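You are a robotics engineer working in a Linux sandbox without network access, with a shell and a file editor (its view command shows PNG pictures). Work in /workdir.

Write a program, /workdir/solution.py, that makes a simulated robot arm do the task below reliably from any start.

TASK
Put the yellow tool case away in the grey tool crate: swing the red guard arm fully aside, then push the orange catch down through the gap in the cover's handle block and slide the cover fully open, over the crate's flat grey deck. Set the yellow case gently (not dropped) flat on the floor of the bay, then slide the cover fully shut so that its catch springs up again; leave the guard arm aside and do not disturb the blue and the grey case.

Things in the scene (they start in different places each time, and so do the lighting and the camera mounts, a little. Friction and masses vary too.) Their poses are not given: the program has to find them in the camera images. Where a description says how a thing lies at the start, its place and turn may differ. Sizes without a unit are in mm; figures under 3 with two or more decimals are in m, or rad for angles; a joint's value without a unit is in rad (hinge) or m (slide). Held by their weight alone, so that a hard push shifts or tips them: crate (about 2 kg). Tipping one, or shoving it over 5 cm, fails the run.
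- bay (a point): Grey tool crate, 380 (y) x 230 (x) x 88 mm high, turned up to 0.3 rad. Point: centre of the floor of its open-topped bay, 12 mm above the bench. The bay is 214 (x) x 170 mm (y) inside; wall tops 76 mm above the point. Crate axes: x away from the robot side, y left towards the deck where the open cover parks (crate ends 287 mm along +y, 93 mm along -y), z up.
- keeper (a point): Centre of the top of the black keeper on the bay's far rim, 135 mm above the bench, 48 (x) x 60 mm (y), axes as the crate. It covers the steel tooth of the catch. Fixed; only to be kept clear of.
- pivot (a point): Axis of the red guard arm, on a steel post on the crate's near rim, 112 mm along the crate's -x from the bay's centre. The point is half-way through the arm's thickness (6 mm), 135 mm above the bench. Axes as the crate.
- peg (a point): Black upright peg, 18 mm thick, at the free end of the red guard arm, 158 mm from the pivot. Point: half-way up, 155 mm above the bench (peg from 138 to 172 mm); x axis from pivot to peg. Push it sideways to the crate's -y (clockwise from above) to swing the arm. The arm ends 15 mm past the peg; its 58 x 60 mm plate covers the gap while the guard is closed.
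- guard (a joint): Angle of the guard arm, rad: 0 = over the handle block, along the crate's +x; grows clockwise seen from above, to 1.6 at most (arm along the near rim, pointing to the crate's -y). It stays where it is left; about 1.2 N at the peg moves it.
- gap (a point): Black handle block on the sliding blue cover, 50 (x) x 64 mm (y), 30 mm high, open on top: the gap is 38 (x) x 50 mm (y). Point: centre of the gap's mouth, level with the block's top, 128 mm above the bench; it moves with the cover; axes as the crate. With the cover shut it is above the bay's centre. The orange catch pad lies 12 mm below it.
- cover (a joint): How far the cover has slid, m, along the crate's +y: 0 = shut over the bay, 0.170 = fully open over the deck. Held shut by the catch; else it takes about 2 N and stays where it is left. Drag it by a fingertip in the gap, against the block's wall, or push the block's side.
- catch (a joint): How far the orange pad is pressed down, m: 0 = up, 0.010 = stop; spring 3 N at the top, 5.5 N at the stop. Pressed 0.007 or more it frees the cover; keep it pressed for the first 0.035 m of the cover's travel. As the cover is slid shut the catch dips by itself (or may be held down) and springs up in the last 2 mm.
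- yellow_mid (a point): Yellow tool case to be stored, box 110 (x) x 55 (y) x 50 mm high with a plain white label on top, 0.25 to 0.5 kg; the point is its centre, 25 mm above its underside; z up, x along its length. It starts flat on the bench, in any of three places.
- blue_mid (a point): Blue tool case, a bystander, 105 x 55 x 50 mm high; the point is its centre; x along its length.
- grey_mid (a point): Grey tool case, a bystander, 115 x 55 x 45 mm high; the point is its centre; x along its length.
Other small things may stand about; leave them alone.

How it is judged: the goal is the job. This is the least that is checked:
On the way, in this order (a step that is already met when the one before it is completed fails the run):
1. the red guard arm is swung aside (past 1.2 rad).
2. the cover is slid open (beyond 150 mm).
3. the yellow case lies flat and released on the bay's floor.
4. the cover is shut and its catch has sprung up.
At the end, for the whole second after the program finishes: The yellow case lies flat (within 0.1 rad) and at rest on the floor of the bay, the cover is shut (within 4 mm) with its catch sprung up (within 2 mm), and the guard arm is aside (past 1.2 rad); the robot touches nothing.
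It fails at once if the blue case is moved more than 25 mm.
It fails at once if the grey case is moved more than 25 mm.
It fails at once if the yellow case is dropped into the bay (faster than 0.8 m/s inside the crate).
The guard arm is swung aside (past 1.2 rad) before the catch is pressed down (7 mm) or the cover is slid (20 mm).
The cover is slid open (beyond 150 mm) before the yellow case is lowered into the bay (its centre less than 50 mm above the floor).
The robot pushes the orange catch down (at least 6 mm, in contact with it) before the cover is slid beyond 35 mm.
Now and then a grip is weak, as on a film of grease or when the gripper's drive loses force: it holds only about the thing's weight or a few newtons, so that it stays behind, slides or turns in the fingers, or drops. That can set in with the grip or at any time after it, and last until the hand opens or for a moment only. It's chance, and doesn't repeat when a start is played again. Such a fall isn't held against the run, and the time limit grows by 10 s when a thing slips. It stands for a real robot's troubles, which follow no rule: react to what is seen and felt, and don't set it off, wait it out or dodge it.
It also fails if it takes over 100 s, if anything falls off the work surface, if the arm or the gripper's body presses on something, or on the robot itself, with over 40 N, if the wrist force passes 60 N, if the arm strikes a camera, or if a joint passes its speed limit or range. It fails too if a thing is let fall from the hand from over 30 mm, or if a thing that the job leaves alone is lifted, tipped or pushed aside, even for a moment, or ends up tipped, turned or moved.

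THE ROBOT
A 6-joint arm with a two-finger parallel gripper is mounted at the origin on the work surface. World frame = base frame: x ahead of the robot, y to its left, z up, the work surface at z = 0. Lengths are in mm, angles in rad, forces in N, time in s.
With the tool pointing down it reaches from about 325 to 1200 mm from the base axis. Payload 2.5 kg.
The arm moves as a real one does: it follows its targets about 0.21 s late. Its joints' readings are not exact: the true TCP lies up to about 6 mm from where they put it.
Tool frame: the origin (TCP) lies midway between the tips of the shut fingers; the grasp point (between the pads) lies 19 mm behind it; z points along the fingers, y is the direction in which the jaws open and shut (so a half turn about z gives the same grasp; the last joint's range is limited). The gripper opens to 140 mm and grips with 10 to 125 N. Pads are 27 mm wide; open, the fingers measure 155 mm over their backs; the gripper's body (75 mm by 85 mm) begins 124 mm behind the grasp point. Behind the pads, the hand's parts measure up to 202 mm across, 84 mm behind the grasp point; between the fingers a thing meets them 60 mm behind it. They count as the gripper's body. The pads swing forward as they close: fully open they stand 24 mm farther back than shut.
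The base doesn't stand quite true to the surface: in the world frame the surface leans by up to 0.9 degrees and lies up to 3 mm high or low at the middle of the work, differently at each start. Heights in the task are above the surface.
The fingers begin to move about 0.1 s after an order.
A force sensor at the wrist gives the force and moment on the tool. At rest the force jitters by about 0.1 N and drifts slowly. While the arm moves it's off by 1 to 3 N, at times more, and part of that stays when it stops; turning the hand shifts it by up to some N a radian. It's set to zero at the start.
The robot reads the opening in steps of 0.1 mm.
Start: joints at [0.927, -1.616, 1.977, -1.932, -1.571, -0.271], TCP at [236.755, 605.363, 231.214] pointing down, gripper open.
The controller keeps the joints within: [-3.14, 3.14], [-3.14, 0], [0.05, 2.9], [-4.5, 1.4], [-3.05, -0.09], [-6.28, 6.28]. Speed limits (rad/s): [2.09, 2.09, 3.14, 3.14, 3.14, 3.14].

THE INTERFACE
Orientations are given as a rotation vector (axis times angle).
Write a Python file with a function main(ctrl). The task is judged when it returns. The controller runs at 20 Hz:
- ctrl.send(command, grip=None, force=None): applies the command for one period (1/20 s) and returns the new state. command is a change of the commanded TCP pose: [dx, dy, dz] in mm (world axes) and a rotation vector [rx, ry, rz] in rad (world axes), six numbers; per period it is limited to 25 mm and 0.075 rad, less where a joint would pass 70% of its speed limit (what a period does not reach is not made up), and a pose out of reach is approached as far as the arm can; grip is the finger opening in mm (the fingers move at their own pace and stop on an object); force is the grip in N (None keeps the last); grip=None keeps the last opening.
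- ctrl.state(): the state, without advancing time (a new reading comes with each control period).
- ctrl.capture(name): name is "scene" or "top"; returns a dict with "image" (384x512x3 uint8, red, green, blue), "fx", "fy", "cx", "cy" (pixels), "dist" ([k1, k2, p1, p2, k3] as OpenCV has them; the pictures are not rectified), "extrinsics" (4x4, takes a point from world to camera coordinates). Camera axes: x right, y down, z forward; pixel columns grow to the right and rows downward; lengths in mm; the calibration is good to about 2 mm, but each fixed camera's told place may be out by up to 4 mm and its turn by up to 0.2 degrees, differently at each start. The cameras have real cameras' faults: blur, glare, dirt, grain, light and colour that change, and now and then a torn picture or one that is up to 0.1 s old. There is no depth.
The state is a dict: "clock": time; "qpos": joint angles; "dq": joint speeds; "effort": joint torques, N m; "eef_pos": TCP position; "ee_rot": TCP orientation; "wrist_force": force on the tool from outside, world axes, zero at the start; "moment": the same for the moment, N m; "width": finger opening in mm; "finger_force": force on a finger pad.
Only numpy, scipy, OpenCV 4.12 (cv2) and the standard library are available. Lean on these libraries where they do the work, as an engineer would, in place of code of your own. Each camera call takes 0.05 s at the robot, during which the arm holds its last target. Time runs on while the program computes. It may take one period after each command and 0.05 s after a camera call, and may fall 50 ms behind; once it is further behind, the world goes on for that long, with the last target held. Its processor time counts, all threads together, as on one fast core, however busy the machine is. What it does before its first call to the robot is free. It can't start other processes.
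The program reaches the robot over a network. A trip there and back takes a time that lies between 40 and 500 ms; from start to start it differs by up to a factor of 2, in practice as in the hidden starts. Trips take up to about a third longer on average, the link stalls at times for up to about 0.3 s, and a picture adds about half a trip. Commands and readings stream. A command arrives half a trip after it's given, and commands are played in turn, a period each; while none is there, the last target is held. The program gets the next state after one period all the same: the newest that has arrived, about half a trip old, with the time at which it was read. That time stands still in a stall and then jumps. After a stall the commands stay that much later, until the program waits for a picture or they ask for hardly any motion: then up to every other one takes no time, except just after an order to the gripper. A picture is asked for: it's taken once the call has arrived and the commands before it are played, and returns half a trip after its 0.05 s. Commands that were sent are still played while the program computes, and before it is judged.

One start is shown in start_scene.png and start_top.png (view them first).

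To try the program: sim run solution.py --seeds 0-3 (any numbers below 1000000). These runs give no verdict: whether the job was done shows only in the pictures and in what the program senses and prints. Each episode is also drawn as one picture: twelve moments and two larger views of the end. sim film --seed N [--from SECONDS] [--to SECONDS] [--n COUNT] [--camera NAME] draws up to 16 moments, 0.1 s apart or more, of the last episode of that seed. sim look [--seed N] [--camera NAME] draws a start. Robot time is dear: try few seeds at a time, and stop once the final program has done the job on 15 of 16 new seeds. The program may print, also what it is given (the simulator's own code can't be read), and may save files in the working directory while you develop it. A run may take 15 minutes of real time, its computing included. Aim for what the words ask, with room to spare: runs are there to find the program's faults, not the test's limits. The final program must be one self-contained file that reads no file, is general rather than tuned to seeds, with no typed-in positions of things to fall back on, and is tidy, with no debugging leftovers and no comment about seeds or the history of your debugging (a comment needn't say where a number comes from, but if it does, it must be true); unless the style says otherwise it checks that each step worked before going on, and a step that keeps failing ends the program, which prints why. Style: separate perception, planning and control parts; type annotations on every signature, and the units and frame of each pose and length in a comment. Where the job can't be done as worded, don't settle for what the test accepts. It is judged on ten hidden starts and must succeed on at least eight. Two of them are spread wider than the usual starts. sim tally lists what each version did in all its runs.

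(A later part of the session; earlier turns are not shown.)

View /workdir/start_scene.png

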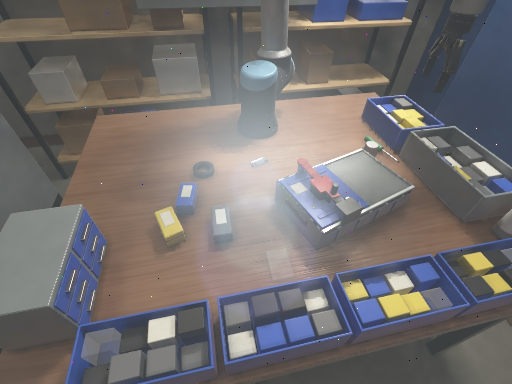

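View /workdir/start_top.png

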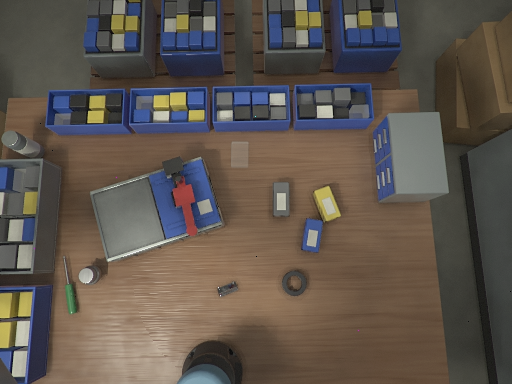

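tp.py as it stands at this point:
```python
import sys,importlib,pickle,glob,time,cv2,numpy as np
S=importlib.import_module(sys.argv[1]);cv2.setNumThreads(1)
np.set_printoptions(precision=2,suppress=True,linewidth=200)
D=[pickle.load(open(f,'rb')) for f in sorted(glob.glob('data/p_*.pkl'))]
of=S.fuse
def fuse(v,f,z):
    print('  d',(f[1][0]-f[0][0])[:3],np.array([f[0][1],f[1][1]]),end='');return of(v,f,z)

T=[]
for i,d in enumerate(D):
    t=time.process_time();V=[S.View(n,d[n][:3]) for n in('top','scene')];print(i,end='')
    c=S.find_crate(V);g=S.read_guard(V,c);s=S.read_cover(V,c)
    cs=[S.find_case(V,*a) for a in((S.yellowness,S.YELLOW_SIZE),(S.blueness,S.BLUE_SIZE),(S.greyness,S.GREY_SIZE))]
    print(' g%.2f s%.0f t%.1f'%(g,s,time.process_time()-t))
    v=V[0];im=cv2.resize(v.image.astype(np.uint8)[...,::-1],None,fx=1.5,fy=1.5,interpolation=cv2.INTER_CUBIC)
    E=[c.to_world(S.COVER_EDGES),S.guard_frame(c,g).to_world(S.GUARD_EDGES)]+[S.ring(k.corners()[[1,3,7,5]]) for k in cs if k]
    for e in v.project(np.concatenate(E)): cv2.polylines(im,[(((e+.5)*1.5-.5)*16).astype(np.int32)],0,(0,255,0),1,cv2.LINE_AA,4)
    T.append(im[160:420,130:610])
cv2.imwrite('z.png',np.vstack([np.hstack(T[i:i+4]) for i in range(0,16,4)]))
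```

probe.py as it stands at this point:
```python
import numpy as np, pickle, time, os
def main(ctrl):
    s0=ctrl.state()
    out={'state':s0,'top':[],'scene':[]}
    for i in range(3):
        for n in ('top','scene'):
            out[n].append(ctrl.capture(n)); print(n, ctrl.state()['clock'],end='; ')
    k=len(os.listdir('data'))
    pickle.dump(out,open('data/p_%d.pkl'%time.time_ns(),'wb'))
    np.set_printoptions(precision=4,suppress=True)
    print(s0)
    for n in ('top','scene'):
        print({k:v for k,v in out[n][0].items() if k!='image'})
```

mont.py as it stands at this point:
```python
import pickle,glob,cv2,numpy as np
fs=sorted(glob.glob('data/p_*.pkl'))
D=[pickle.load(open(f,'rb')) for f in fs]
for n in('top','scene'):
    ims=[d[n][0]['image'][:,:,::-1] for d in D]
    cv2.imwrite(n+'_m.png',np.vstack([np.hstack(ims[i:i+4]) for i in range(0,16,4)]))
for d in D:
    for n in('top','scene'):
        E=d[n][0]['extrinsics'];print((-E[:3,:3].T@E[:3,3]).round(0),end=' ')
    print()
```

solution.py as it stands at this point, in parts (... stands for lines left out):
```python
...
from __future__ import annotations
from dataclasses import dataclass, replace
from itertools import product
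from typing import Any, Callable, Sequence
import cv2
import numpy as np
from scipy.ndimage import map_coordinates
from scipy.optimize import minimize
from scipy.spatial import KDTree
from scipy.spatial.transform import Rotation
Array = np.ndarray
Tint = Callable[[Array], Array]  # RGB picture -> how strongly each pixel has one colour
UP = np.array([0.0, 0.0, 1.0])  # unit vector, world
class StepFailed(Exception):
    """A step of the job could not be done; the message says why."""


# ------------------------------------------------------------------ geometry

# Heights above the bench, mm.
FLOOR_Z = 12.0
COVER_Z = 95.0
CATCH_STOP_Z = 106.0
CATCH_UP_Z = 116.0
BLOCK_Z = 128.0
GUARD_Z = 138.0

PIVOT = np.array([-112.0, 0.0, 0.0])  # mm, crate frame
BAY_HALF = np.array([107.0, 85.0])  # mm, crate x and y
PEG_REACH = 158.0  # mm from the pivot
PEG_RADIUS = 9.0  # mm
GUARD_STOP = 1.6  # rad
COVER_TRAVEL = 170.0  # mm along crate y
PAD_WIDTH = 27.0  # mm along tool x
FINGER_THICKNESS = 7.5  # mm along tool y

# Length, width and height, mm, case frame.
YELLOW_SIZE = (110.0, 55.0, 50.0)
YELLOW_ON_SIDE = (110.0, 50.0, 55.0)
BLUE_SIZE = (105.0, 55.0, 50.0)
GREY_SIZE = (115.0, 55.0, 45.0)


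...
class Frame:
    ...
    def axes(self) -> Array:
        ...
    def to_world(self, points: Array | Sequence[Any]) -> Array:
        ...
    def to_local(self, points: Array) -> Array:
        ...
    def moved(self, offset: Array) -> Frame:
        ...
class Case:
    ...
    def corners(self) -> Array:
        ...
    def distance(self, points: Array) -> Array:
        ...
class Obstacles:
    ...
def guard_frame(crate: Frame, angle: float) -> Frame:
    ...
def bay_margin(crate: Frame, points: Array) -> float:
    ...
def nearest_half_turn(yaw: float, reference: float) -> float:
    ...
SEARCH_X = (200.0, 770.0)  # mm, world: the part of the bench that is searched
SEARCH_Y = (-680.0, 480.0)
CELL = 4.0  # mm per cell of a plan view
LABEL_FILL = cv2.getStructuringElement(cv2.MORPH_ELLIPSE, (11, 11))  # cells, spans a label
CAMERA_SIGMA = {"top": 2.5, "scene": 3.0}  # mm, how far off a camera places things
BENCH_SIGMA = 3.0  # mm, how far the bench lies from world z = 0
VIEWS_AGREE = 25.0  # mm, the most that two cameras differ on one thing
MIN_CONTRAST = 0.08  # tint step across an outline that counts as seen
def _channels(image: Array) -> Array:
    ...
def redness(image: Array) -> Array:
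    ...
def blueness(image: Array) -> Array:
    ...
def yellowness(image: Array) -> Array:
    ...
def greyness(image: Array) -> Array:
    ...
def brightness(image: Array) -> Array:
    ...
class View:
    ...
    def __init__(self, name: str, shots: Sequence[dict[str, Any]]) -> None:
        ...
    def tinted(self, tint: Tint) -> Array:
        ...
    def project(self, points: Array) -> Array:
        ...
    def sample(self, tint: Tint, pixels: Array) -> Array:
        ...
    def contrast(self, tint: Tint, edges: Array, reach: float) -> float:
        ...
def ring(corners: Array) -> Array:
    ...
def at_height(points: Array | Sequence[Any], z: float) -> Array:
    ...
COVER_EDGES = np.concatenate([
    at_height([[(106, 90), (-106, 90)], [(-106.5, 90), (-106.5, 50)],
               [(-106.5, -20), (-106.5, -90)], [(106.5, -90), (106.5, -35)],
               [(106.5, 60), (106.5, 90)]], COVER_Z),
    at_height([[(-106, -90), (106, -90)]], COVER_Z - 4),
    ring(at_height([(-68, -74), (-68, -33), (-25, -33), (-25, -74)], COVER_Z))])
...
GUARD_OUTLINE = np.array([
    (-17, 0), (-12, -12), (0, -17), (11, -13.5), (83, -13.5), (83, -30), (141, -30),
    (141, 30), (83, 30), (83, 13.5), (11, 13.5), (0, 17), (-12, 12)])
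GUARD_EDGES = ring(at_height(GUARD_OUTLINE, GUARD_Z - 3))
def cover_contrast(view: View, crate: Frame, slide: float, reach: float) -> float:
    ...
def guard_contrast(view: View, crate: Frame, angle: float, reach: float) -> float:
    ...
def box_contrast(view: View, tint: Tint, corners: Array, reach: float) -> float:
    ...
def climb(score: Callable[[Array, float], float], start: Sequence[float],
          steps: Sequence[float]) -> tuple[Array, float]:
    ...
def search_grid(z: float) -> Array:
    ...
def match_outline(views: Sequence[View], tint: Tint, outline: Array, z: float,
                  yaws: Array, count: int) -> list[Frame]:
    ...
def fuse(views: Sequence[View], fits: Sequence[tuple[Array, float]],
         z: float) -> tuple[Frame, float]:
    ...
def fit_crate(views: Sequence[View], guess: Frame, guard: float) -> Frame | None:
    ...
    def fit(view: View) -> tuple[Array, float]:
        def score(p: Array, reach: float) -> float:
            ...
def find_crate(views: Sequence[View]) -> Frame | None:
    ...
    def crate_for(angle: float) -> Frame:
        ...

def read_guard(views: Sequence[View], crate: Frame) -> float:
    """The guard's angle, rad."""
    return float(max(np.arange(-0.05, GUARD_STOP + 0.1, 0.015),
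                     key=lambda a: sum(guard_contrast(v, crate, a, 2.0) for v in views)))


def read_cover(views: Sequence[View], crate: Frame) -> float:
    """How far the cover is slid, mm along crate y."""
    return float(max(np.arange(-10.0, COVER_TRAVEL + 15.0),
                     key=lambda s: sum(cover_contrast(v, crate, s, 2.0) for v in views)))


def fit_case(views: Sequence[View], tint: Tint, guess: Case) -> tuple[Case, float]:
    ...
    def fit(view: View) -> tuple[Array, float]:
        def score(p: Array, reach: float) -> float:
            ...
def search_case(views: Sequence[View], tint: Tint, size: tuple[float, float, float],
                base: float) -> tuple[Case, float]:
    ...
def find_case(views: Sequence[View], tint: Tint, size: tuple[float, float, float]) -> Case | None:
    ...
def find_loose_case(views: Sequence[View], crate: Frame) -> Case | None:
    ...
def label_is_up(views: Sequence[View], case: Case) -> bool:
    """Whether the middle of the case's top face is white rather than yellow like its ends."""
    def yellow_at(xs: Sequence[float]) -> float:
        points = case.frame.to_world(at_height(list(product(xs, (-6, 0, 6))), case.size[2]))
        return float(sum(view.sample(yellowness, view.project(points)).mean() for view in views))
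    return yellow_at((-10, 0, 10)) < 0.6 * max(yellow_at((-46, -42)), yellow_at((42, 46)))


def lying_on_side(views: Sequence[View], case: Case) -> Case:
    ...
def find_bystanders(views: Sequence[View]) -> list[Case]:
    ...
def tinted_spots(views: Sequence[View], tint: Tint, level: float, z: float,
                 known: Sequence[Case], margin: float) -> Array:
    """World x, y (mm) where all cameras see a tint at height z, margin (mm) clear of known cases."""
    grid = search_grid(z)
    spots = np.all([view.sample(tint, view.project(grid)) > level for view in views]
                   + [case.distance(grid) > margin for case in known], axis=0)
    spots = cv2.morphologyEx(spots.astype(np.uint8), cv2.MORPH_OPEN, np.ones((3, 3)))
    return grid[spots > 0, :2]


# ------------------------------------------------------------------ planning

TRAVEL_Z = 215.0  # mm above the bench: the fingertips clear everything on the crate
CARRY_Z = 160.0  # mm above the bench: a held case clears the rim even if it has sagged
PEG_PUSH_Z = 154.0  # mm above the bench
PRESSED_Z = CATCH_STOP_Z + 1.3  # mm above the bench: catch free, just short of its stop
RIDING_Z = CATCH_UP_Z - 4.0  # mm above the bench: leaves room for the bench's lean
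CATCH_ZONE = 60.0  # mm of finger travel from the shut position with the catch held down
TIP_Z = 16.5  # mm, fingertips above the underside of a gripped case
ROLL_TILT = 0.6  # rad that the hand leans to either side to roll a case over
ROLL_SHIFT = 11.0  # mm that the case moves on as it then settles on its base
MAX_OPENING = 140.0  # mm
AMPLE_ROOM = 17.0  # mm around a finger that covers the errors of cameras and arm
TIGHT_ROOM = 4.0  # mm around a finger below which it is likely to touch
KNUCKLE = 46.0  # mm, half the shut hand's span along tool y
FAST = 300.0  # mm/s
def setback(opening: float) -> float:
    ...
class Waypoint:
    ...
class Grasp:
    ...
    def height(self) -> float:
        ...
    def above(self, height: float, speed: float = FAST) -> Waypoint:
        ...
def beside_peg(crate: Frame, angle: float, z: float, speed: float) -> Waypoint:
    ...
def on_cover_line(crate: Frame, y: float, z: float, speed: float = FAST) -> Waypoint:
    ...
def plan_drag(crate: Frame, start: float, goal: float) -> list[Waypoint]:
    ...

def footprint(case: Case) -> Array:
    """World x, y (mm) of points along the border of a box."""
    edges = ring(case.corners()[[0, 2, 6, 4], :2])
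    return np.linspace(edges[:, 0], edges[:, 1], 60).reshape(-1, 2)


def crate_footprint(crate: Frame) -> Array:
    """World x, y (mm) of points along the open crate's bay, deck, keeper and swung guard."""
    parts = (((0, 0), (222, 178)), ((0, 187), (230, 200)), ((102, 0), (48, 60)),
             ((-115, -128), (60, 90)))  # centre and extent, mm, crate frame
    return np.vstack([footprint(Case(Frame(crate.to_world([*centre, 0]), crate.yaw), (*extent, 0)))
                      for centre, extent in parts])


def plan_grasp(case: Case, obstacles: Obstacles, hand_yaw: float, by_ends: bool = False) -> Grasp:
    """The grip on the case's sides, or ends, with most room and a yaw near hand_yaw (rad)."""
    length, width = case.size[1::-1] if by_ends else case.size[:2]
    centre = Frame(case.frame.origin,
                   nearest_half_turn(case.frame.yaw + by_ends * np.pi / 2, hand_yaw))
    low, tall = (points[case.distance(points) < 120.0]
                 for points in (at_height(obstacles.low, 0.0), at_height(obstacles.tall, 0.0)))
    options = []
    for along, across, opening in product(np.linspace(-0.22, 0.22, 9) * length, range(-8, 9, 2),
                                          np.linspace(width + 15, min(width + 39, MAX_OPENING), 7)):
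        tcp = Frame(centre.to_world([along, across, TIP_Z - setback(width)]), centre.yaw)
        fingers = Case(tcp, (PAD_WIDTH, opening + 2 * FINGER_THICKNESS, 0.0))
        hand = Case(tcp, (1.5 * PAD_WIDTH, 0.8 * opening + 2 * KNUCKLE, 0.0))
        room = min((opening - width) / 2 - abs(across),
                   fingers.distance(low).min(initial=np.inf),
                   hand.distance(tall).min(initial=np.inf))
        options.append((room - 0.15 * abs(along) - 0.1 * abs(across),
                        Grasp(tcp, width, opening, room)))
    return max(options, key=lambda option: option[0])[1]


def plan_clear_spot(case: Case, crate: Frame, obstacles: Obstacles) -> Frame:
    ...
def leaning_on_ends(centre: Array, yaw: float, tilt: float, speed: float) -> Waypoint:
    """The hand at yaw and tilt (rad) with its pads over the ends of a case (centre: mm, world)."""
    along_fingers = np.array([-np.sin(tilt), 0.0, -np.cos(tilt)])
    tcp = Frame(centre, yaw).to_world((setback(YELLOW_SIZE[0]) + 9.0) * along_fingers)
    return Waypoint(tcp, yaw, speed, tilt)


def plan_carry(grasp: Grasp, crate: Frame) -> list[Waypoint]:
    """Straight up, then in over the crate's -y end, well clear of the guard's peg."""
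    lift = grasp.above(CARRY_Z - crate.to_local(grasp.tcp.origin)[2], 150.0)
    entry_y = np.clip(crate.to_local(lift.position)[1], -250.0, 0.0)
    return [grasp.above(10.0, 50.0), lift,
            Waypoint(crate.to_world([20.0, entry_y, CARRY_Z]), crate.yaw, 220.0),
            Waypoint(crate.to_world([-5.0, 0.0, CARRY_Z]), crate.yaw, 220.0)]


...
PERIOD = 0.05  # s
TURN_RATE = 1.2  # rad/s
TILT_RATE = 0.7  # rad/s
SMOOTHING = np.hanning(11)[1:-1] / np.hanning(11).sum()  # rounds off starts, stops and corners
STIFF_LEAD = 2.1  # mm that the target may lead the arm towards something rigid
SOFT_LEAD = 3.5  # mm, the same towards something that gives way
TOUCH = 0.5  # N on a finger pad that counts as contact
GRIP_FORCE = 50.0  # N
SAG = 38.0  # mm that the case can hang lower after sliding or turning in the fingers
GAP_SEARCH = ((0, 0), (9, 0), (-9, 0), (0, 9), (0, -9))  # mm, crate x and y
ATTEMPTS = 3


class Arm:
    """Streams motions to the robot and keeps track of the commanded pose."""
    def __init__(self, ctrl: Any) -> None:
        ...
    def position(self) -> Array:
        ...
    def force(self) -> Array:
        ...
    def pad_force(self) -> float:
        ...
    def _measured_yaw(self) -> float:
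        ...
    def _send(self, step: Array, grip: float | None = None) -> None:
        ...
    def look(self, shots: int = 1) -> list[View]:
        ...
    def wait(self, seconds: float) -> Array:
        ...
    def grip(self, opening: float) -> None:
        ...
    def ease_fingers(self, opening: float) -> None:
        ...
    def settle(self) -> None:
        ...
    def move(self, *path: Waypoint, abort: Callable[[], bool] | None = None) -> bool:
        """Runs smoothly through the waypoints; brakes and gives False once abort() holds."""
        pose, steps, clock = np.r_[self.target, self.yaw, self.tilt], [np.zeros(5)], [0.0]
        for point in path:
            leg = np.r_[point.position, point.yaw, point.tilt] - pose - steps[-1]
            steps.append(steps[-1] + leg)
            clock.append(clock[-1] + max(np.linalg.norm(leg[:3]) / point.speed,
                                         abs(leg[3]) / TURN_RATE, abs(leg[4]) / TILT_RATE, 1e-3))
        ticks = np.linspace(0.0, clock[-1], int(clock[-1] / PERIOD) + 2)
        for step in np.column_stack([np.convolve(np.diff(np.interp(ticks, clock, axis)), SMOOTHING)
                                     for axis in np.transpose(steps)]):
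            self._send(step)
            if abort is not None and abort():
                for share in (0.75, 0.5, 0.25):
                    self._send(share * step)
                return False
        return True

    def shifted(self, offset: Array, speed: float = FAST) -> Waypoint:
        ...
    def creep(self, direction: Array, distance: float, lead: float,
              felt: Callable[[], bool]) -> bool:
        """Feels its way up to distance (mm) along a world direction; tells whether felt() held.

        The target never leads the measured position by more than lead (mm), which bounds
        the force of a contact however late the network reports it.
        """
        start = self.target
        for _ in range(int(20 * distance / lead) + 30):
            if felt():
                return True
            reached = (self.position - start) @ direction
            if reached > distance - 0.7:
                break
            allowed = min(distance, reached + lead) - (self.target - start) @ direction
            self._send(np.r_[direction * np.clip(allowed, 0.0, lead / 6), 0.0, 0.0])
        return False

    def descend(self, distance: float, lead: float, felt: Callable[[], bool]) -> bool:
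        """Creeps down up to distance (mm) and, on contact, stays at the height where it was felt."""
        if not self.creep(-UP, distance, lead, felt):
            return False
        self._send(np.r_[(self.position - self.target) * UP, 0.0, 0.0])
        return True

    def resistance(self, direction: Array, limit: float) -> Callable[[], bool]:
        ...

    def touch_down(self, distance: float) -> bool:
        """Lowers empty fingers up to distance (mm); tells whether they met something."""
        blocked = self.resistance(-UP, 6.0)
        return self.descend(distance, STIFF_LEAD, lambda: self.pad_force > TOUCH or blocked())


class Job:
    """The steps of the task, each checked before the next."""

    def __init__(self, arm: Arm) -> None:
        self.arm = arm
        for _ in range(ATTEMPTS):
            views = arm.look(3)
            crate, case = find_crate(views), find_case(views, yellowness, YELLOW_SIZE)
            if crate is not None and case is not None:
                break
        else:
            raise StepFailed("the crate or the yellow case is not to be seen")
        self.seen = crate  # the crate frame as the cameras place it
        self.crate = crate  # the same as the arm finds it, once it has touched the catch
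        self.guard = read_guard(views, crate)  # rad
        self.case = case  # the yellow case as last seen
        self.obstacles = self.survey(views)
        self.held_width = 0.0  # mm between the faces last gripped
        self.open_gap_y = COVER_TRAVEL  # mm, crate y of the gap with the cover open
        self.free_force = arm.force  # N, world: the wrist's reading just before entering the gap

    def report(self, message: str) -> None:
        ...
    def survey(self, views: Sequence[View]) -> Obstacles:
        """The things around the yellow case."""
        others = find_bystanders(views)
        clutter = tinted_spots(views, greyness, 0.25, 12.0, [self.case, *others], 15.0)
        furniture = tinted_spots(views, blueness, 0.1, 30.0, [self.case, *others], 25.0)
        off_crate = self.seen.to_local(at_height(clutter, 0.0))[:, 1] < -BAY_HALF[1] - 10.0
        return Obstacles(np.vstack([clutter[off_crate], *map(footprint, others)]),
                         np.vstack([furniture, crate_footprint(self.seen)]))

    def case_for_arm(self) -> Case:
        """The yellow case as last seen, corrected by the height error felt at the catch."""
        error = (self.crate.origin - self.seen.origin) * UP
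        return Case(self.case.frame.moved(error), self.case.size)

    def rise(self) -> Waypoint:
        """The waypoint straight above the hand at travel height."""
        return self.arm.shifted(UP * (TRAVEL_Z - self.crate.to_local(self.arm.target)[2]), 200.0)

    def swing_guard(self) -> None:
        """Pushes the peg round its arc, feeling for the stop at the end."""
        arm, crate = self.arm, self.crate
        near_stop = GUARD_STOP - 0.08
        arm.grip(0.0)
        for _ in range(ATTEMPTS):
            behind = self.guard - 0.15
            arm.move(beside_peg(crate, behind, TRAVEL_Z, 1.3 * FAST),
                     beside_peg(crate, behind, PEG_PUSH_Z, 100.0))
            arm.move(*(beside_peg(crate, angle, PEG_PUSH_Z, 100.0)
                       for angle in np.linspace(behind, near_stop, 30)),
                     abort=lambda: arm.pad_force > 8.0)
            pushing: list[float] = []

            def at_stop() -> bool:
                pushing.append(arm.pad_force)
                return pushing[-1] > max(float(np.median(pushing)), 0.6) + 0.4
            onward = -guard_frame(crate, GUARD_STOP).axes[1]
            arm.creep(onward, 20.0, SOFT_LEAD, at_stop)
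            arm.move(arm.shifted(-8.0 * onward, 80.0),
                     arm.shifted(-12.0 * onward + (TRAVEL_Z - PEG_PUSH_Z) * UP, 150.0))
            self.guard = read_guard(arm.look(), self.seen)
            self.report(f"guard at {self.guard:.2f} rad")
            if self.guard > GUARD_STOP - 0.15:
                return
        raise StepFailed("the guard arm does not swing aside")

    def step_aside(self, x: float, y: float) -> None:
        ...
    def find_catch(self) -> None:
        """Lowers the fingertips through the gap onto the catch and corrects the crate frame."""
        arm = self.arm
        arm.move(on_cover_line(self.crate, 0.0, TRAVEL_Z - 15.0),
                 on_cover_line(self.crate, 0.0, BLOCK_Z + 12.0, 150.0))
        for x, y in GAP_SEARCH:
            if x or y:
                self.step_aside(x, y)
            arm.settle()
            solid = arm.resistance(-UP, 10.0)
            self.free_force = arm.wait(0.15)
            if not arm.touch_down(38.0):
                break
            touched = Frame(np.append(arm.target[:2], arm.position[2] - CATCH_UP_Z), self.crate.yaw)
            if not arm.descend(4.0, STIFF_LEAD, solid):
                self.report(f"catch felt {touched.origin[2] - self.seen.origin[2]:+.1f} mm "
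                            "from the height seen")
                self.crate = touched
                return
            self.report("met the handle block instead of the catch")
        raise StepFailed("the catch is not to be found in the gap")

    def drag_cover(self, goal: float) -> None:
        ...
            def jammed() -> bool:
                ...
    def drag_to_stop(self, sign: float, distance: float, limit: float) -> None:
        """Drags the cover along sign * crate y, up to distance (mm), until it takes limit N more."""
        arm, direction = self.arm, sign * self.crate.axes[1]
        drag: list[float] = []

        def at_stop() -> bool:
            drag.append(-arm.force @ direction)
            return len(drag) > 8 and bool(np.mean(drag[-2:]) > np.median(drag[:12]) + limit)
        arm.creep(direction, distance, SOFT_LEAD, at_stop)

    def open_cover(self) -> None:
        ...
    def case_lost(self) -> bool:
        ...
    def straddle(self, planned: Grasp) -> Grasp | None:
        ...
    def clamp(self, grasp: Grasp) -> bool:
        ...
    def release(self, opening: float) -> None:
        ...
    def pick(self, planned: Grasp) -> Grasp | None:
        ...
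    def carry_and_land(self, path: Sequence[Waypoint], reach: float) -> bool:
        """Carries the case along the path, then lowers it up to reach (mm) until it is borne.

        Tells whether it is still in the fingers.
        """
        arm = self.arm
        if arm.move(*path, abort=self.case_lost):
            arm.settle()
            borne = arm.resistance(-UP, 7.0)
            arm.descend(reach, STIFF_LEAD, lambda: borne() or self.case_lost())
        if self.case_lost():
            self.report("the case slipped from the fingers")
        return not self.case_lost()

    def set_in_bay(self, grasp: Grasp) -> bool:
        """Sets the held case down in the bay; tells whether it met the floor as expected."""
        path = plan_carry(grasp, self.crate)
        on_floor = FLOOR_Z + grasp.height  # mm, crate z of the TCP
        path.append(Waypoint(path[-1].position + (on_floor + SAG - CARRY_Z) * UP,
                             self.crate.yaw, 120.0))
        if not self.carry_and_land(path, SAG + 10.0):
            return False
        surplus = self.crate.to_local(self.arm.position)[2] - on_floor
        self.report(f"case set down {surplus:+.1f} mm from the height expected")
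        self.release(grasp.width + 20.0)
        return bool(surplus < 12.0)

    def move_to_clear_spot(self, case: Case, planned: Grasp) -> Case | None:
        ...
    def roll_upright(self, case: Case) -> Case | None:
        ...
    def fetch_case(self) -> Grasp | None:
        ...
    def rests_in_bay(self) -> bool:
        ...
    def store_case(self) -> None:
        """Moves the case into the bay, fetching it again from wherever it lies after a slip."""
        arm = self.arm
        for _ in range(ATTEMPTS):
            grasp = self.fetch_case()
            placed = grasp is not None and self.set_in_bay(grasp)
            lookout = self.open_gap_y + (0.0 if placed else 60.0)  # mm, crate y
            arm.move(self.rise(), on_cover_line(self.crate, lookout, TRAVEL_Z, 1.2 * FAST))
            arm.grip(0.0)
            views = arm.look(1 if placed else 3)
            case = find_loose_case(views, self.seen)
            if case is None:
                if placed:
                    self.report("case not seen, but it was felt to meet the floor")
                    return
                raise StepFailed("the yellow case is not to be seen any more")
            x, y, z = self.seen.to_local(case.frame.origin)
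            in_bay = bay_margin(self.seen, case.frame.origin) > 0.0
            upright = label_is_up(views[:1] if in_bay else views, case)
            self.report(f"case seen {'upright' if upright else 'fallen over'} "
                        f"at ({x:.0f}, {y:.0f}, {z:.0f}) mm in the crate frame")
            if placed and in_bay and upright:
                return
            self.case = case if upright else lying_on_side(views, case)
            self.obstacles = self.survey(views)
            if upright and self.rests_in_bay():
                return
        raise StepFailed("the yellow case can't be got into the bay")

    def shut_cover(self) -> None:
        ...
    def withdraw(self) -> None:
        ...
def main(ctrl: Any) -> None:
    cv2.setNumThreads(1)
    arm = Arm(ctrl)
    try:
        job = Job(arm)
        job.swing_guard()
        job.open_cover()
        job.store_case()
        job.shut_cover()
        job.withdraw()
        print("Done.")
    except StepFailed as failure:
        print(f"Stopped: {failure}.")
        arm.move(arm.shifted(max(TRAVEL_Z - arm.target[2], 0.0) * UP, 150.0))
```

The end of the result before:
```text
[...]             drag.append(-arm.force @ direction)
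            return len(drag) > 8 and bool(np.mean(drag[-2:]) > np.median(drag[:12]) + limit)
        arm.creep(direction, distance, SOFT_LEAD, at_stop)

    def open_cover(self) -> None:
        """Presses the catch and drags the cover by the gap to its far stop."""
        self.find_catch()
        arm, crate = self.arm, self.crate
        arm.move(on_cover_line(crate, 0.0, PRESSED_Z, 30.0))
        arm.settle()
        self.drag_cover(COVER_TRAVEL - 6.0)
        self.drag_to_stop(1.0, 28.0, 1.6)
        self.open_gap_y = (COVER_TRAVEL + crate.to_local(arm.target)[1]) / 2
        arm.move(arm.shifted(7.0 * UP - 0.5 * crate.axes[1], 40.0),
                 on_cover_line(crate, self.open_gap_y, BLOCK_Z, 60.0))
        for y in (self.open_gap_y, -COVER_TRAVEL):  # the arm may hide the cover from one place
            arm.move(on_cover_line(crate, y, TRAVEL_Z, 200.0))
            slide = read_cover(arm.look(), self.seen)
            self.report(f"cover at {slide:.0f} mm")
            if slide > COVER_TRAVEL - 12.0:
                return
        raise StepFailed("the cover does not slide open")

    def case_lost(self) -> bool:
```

```bash
cd /workdir; python3 - <<'E'
s=open('solution.py').read()
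def rep(a,b):
    global s
    assert s.count(a)==1,(s.count(a),a); s=s.replace(a,b)
rep("SAG = 38.0","SAG = 41.0");rep("COVER_Z = 95.0","COVER_Z = 97.0");rep("PEG_PUSH_Z = 154.0","PEG_PUSH_Z = 153.0")
rep("BLOCK_Z + 12.0, 150.0","BLOCK_Z + 11.0, 150.0");rep("touch_down(38.0)","touch_down(40.0)")
rep("if placed and in_bay and upright:","if placed and in_bay:")
rep("    return yellow_at((-10, 0, 10)) < 0.6 * max(yellow_at((-46, -42)), yellow_at((42, 46)))",
    "    return yellow_at((-10, 0, 10)) < 0.02 + 0.6 * max(yellow_at((-46, -42)), yellow_at((42, 46)))")
rep("World x, y (mm) where all cameras see a tint at height z, margin (mm) clear of known cases.","World x, y where all cameras see a tint at height z, margin clear of known cases (all mm).")
rep("Creeps down up to distance (mm) and, on contact, stays at the height where it was felt.","Creeps down up to distance (mm); on contact it stays at the height of the contact.")
rep("Drags the cover along sign * crate y, up to distance (mm), until it takes limit N more.","Drags the cover up to distance (mm) along sign * crate y until it takes limit N more.")
rep("def descend(self, distance: float, lead: float, felt","def descend(self, distance: float, felt")
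rep("self.creep(-UP, distance, lead, felt)","self.creep(-UP, distance, STIFF_LEAD, felt)")
rep("self.descend(distance, STIFF_LEAD, ","self.descend(distance, ");rep("arm.descend(4.0, STIFF_LEAD, ","arm.descend(4.0, ");rep("arm.descend(reach, STIFF_LEAD, ","arm.descend(reach, ")
rep("class Job:","# ------------------------------------------------------------------- the job\n\nclass Job:")
open('solution.py','w').write(s)
E
awk 'length>100{print FNR}' solution.py; python3 tp.py solution | tr '\n' ';'; sim run solution.py --seeds 100-107
```

```text
0 g0.10 s0 t0.9;1 g0.02 s1 t0.9;2 g0.07 s0 t0.8;3 g0.07 s0 t0.9;4 g0.02 s0 t0.9;5 g0.09 s0 t0.9;6 g0.02 s0 t0.9;7 g0.10 s0 t0.9;8 g0.07 s0 t0.9;9 g0.10 s0 t0.9;10 g0.04 s0 t0.9;11 g0.01 s0 t0.9;12 g0.07 s-1 t0.9;13 g0.09 s0 t0.9;14 g0.04 s-1 t0.8;15 g0.09 s0 t0.8;seed 100: ran (65.12 s, 1.93 s of it while the program computed)
  peaks (forces smoothed over 0.04 s; joint_speed as a share of its limit): {'wrist_N': 19.44, 'joint_speed': 0.54}
  printed:
     11.1 s  guard at 1.63 rad
     20.9 s  catch felt -5.0 mm from the height seen
     27.8 s  cover at 171 mm
     43.1 s  gripped 53.7 mm with 51 N
     49.1 s  case set down +37.3 mm from the height expected
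     52.3 s  case seen upright at (14, -16, 12) mm in the crate frame
     60.2 s  the cover resists
     61.9 s  the cover resists
    Stopped: the cover is jammed.
seed 101: ran (63.31 s, 1.52 s of it while the program computed)
  peaks (forces smoothed over 0.04 s; joint_speed as a share of its limit): {'wrist_N': 23.69, 'joint_speed': 0.44}
  printed:
     11.2 s  guard at 1.58 rad
     19.9 s  catch felt -4.4 mm from the height seen
     26.8 s  cover at 168 mm
     33.7 s  gripped 53.5 mm with 51 N
     44.9 s  case set down +0.6 mm from the height expected
     48.3 s  case seen upright at (-22, 3, 12) mm in the crate frame
     60.0 s  catch felt -0.1 mm down
     61.5 s  cover at 0 mm, guard at 1.61 rad
    Done.
seed 102: ran (64.98 s, 1.43 s of it while the program computed)
  peaks (forces smoothed over 0.04 s; joint_speed as a share of its limit): {'wrist_N': 18.57, 'joint_speed': 0.44}
  printed:
     11.2 s  guard at 1.63 rad
     20.9 s  catch felt -5.5 mm from the height seen
     27.9 s  cover at 168 mm
     34.5 s  gripped 53.4 mm with 52 N
     46.2 s  case set down +2.4 mm from the height expected
     49.5 s  case seen upright at (-2, 7, 12) mm in the crate frame
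     61.6 s  catch felt -0.0 mm down
     63.1 s  cover at -2 mm, guard at 1.61 rad
    Done.
seed 103: ran (69.98 s, 1.44 s of it while the program computed)
  peaks (forces smoothed over 0.04 s; joint_speed as a share of its limit): {'wrist_N': 28.25, 'joint_speed': 0.46}
  printed:
     11.7 s  guard at 1.54 rad
     21.2 s  catch felt -5.9 mm from the height seen
     28.1 s  cover at 154 mm
     30.7 s  cover at 170 mm
     37.9 s  gripped 53.5 mm with 51 N
     51.4 s  case set down -0.5 mm from the height expected
     54.8 s  case seen upright at (-7, 9, 12) mm in the crate frame
     66.5 s  catch felt -0.0 mm down
     68.0 s  cover at 2 mm, guard at 1.60 rad
    Done.
seed 104: ran (64.7 s, 1.55 s of it while the program computed)
  peaks (forces smoothed over 0.04 s; joint_speed as a share of its limit): {'wrist_N': 21.19, 'joint_speed': 0.53}
  printed:
     10.5 s  guard at 1.63 rad
     19.0 s  catch felt +0.2 mm from the height seen
     26.2 s  cover at 170 mm
     33.5 s  gripped 53.3 mm with 52 N
     45.3 s  case set down +5.2 mm from the height expected
     48.6 s  case seen upright at (-10, 3, 12) mm in the crate frame
     61.3 s  catch felt -0.0 mm down
     62.7 s  cover at -1 mm, guard at 1.63 rad
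    Done.
seed 105: ran (67.11 s, 1.5 s of it while the program computed)
  peaks (forces smoothed over 0.04 s; joint_speed as a share of its limit): {'wrist_N': 19.83, 'joint_speed': 0.56}
  printed:
     10.8 s  guard at 1.67 rad
     20.7 s  catch felt -6.1 mm from the height seen
     27.6 s  cover at 167 mm
     35.2 s  gripped 53.5 mm with 51 N
     48.2 s  case set down +0.6 mm from the height expected
     51.6 s  case seen upright at (-3, 9, 12) mm in the crate frame
     63.5 s  catch felt -0.1 mm down
     65.0 s  cover at -2 mm, guard at 1.58 rad
    Done.
seed 106: ran (68.15 s, 1.49 s of it while the program computed)
  peaks (forces smoothed over 0.04 s; joint_speed as a share of its limit): {'wrist_N': 21.46, 'joint_speed': 0.48}
  printed:
     10.9 s  guard at 1.61 rad
     20.2 s  catch felt -3.4 mm from the height seen
     27.0 s  cover at 170 mm
     38.1 s  gripped 53.4 mm with 51 N
     49.7 s  case set down +2.9 mm from the height expected
     53.0 s  case seen upright at (-5, 1, 12) mm in the crate frame
     64.9 s  catch felt 0.2 mm down
     66.4 s  cover at 0 mm, guard at 1.61 rad
    Done.
seed 107: ran (63.06 s, 1.55 s of it while the program computed)
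  peaks (forces smoothed over 0.04 s; joint_speed as a share of its limit): {'wrist_N': 25.2, 'joint_speed': 0.53}
  printed:
     10.4 s  guard at 1.60 rad
     18.6 s  catch felt -3.4 mm from the height seen
     25.4 s  cover at 169 mm
     32.9 s  gripped 53.5 mm with 52 N
     44.7 s  case set down +0.0 mm from the height expected
     48.1 s  case seen upright at (-3, -3, 12) mm in the crate frame
     59.8 s  catch felt -0.2 mm down
     61.4 s  cover at 0 mm, guard at 1.61 rad
    Done.
seed 100 drawn, picture: /workdir/pics/film_37_100.png
seed 101 drawn, picture: /workdir/pics/film_37_101.png
seed 102 drawn, picture: /workdir/pics/film_37_102.png
seed 103 drawn, picture: /workdir/pics/film_37_103.png
seed 104 drawn, picture: /workdir/pics/film_37_104.png
seed 105 drawn, picture: /workdir/pics/film_37_105.png
seed 106 drawn, picture: /workdir/pics/film_37_106.png
seed 107 drawn, picture: /workdir/pics/film_37_107.png
8 run
```

```bash
cd /workdir; sim film --seed 100 --from 42.5 --to 53 --n 9; cp $(ls -t pics/part* | head -1) z.png
```

View /workdir/z.png

View /workdir/pics/film_37_100.png

```text
picture: /workdir/pics/part_1_100.png
```

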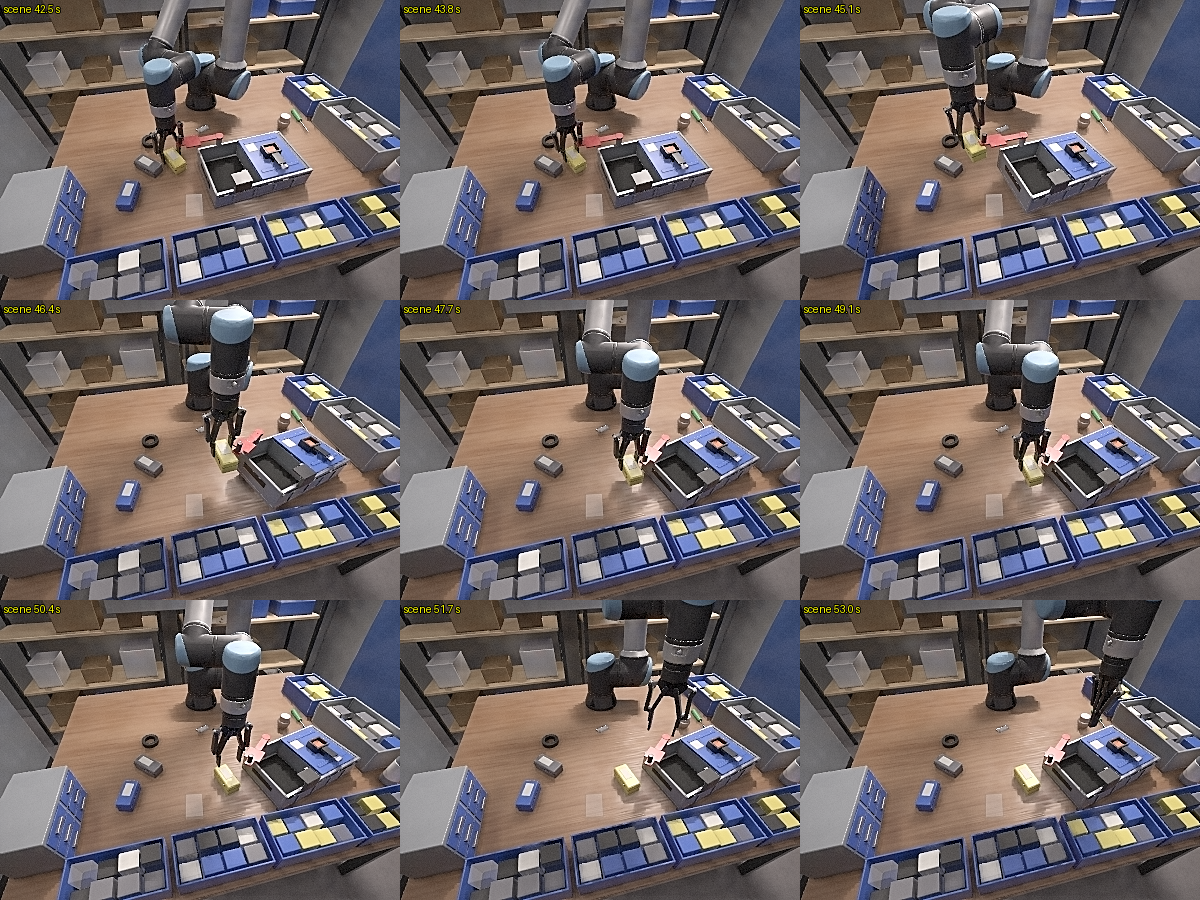

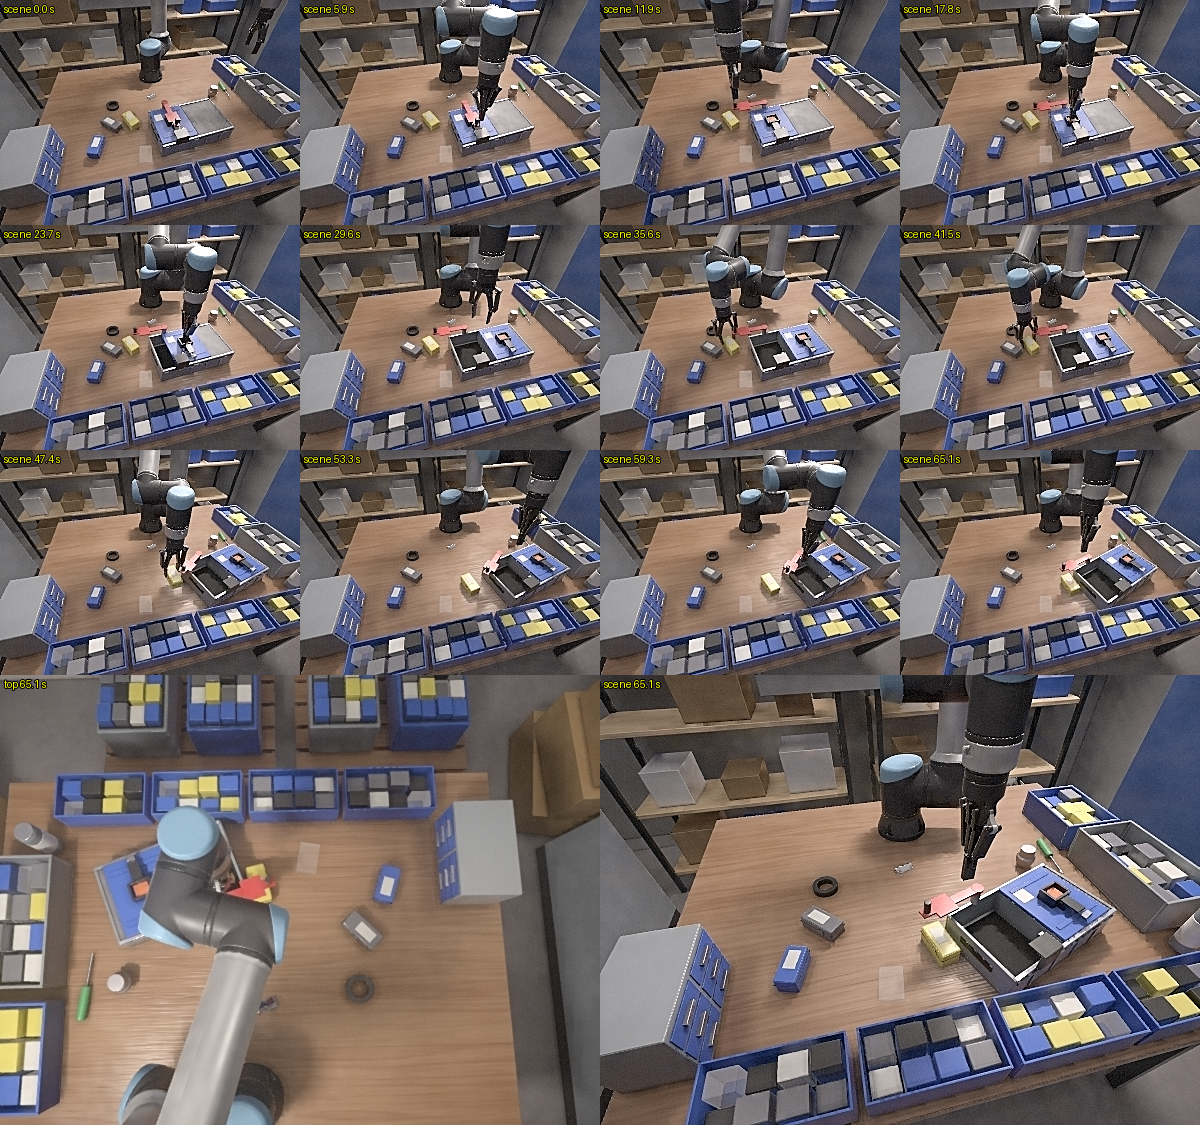

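```bash
cd /workdir; python3 - <<'E'
s=open('solution.py').read()
def rep(a,b):
    global s
    assert s.count(a)==1,(s.count(a),a); s=s.replace(a,b)
def between(a,b,new):
    global s
    i=s.index(a);j=s.index(b,i);s=s[:i]+new+s[j:]
between("def crate_footprint","def plan_grasp",'''def crate_part(crate: Frame, centre: tuple[float, float], extent: tuple[float, float]) -> Case:
    """The ground plan of a part of the crate: centre and extent in mm, crate x and y."""
    return Case(Frame(crate.to_world([*centre, 0.0]), crate.yaw), (*extent, 0.0))


def crate_footprint(crate: Frame) -> Array:
    """World x, y (mm) of points along the crate's bay, deck and keeper."""
    parts = (((0, 0), (222, 178)), ((0, 187), (230, 200)), ((102, 0), (48, 60)))
    return np.vstack([footprint(crate_part(crate, *part)) for part in parts])


def guard_footprint(crate: Frame) -> Array:
    """World x, y (mm) of points along the plate and the peg end of the swung guard."""
    parts = (((-115, -112), (60, 58)), ((-117, -157), (27, 32)))
    return np.vstack([footprint(crate_part(crate, *part)) for part in parts])


def hand_outline(tcp: Frame, opening: float) -> Case:
    """The ground plan of the hand at a TCP frame (world) and finger opening (mm)."""
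    return Case(tcp, (1.5 * PAD_WIDTH, 0.8 * opening + 2 * KNUCKLE, 0.0))


def guard_would_hinder(case: Case, grasp: Grasp, crate: Frame) -> bool:
    """Whether the swung guard would be in the way of this grasp or of lifting the case."""
    guard = at_height(guard_footprint(crate), 0.0)
    shapes = (case, hand_outline(grasp.tcp, grasp.opening), Case(grasp.tcp, GRIPPER_BODY))
    return any(shape.distance(guard).min() < AMPLE_ROOM for shape in shapes)


''')
rep("        hand = Case(tcp, (1.5 * PAD_WIDTH, 0.8 * opening + 2 * KNUCKLE, 0.0))\n","")
rep("hand.distance(tall)","hand_outline(tcp, opening).distance(tall)")
rep("FINGER_THICKNESS = 7.5  # mm along tool y\n","FINGER_THICKNESS = 7.5  # mm along tool y\nGRIPPER_BODY = (85.0, 85.0, 0.0)  # mm, a ground plan that holds it\n")
between("def plan_carry","# -----",'''def plan_carry(grasp: Grasp, crate: Frame, end_z: float) -> list[Waypoint]:
    """Straight up, in over the crate's -y end, and down into the bay to crate z = end_z (mm).

    A route that comes near the swung guard is flown above the top of its peg.
    """
    start = crate.to_local(grasp.tcp.origin)
    route = np.array([start, [20.0, np.clip(start[1], -250.0, 0.0), 0.0], [-5.0, 0.0, 0.0]])
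    track = crate.to_world(np.linspace(route[0], route[1], 40))
    near_guard = KDTree(guard_footprint(crate)).query(track[:, :2])[0].min() < HELD_RADIUS
    z = TRAVEL_Z if near_guard else CARRY_Z
    return [grasp.above(10.0, 50.0), grasp.above(z - start[2], 150.0),
            *(Waypoint(crate.to_world(point + z * UP), crate.yaw, 220.0) for point in route[1:]),
            Waypoint(crate.to_world(route[2] + end_z * UP), crate.yaw, 120.0)]


''')
rep("PEG_PUSH_Z = ","HELD_RADIUS = 100.0  # mm around the TCP that a held case sweeps, with a margin\nPEG_PUSH_Z = ")
between("        path = plan_carry(grasp, self.crate)","            return False\n        surplus",'''        on_floor = FLOOR_Z + grasp.height  # mm, crate z of the TCP
        if not self.carry_and_land(plan_carry(grasp, self.crate, on_floor + SAG), SAG + 10.0):
''')
rep("np.vstack([furniture, crate_footprint(self.seen)]))\n",'''np.vstack([furniture, crate_footprint(self.seen)]))

    def with_guard(self, obstacles: Obstacles) -> Obstacles:
        """The obstacles together with the swung guard."""
        return replace(obstacles, tall=np.vstack([obstacles.tall, guard_footprint(self.seen)]))
''')
rep("        self.obstacles = self.survey(views)\n        self.held","        self.obstacles_at_start = self.survey(views)\n        self.obstacles = self.with_guard(self.obstacles_at_start)\n        self.held")
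rep("            self.obstacles = self.survey(views)\n","            self.obstacles = self.with_guard(self.survey(views))\n")
rep('''    def swing_guard(''','''    def make_room_for_guard(self) -> None:
        """Moves the yellow case first if it could not be picked up beside the swung guard."""
        arm = self.arm
        for _ in range(ATTEMPTS):
            sides, ends = (plan_grasp(self.case, self.obstacles_at_start, self.crate.yaw, by_ends)
                           for by_ends in (False, True))
            grasp = ends if sides.room < min(TIGHT_ROOM, ends.room) else sides
            if not guard_would_hinder(self.case, grasp, self.seen):
                return
            moved = self.move_to_clear_spot(self.case, grasp)
            arm.move(self.rise())
            if moved is None:
                arm.move(on_cover_line(self.crate, COVER_TRAVEL, TRAVEL_Z))
                moved = find_case(arm.look(3), yellowness, YELLOW_SIZE)
            if moved is None:
                break
            self.case = moved
        raise StepFailed("the yellow case can't be moved out of the guard's way")

    def swing_guard(''')
rep("        job.swing_guard()\n","        job.make_room_for_guard()\n        job.swing_guard()\n")
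rep('''def read_cover(''','''def guard_is_aside(views: Sequence[View], crate: Frame) -> bool:
    """Whether the guard's red plate shows where it belongs on the open crate."""
    plate_and_bench = guard_frame(crate, GUARD_STOP).to_world(
        at_height([(112, 0), (112, -80)], GUARD_Z))
    return any(-np.diff(view.sample(redness, view.project(plate_and_bench)))[0] > MIN_CONTRAST
               for view in views)


def read_cover(''')
rep('''            case = find_loose_case(views, self.seen)
''','''            if not guard_is_aside(views, self.seen) and not guard_is_aside(arm.look(3), self.seen):
                raise StepFailed("the crate or its guard has been knocked out of place")
            case = find_loose_case(views, self.seen)
''')
open('solution.py','w').write(s)
E
sim run probe.py --seeds 100 >/dev/null
cat > tg.py <<'E'
import pickle,glob,numpy as np,cv2,solution as S
np.set_printoptions(precision=0,suppress=True)
T=[]
for i,f in enumerate(sorted(glob.glob('data/p_*.pkl'))):
    d=pickle.load(open(f,'rb'));V=[S.View(n,d[n][:3]) for n in('top','scene')]
    class A:
        force=0
        def look(s,n): return V
    j=S.Job(A());g,e=(S.plan_grasp(j.case,j.obstacles_at_start,j.crate.yaw,b) for b in(0,1));sp=S.plan_clear_spot(j.case,j.crate,j.obstacles)
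    g2=S.plan_grasp(S.Case(sp,S.YELLOW_SIZE),j.obstacles,0)
    print(i,j.crate.to_local(j.case.frame.origin),'room %.0f ends %.0f'%(g.room,e.room),j.case.frame.to_local(g.tcp.origin),S.guard_would_hinder(j.case,g,j.seen),j.crate.to_local(S.plan_carry(g,j.crate,60)[2].position),sp.origin,'%.0f'%g2.room)
    im=V[0].image.astype(np.uint8)[...,::-1].copy()
    for P,c in((j.obstacles.low,(0,255,0)),(j.obstacles.tall,(255,0,255)),(S.footprint(S.Case(sp,S.YELLOW_SIZE)),(255,255,0)),(S.footprint(S.hand_outline(g.tcp,g.opening)),(0,0,255))):
        for u,v in V[0].project(S.at_height(P,30.)).round().astype(int): im[v,u]=c
    T.append(im[100:340,10:480])
T=T[1:];cv2.imwrite('z.png',np.vstack([np.hstack(T[i:i+4]) for i in range(0,16,4)]))
E
python3 tg.py
```

View /workdir/z.png

```text
0 [  29. -555.   -2.] room 20 ends 15 [-6.  0. 14.] False [  20. -250.  160.] [ 380. -500.    5.] 20
1 [-136. -494.    2.] room 17 ends 15 [-24.   0.  14.] False [  20. -250.  160.] [ 452. -356.   -4.] 20
2 [ 152. -240.   -1.] room 20 ends 15 [ 0.  0. 14.] False [  20. -240.  160.] [ 620. -212.    2.] 20
3 [   4. -530.   -2.] room 20 ends 15 [ 0.  0. 14.] False [  20. -250.  160.] [ 500. -404.    2.] 20
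4 [ 136. -351.   -0.] room 20 ends 15 [ 0.  0. 14.] False [  20. -250.  160.] [ 620. -212.   -1.] 20
5 [-265. -485.   -3.] room 20 ends 15 [ 0.  0. 14.] False [  20. -250.  160.] [ 404. -392.    0.] 20
6 [ 124. -422.   -2.] room 20 ends 15 [ 0.  0. 14.] False [  20. -250.  160.] [ 608. -320.    2.] 20
7 [-188. -359.    2.] room 20 ends -2 [ 0.  0. 14.] False [  20. -250.  160.] [ 368. -440.   -3.] 20
8 [  46. -523.    0.] room 20 ends 15 [ 0.  0. 14.] False [  20. -250.  160.] [ 584. -380.    1.] 20
9 [  87. -554.   -2.] room 19 ends 15 [-12.  -0.  14.] False [  20. -250.  160.] [ 392. -488.    1.] 20
10 [ 148. -312.    2.] room 20 ends 15 [ 0.  0. 14.] False [  20. -250.  160.] [ 620. -212.   -2.] 20
11 [ -50. -454.    1.] room 20 ends 15 [ 0.  0. 14.] False [  20. -250.  160.] [ 356. -284.   -3.] 20
Traceback (most recent call last):
  File "/workdir/tg.py", line 9, in <module>
    j=S.Job(A());g,e=(S.plan_grasp(j.case,j.obstacles_at_start,j.crate.yaw,b) for b in(0,1));sp=S.plan_clear_spot(j.case,j.crate,j.obstacles)
  File "/workdir/solution.py", line 764, in __init__
    raise StepFailed("the crate or the yellow case is not to be seen")
solution.StepFailed: the crate or the yellow case is not to be seen
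```

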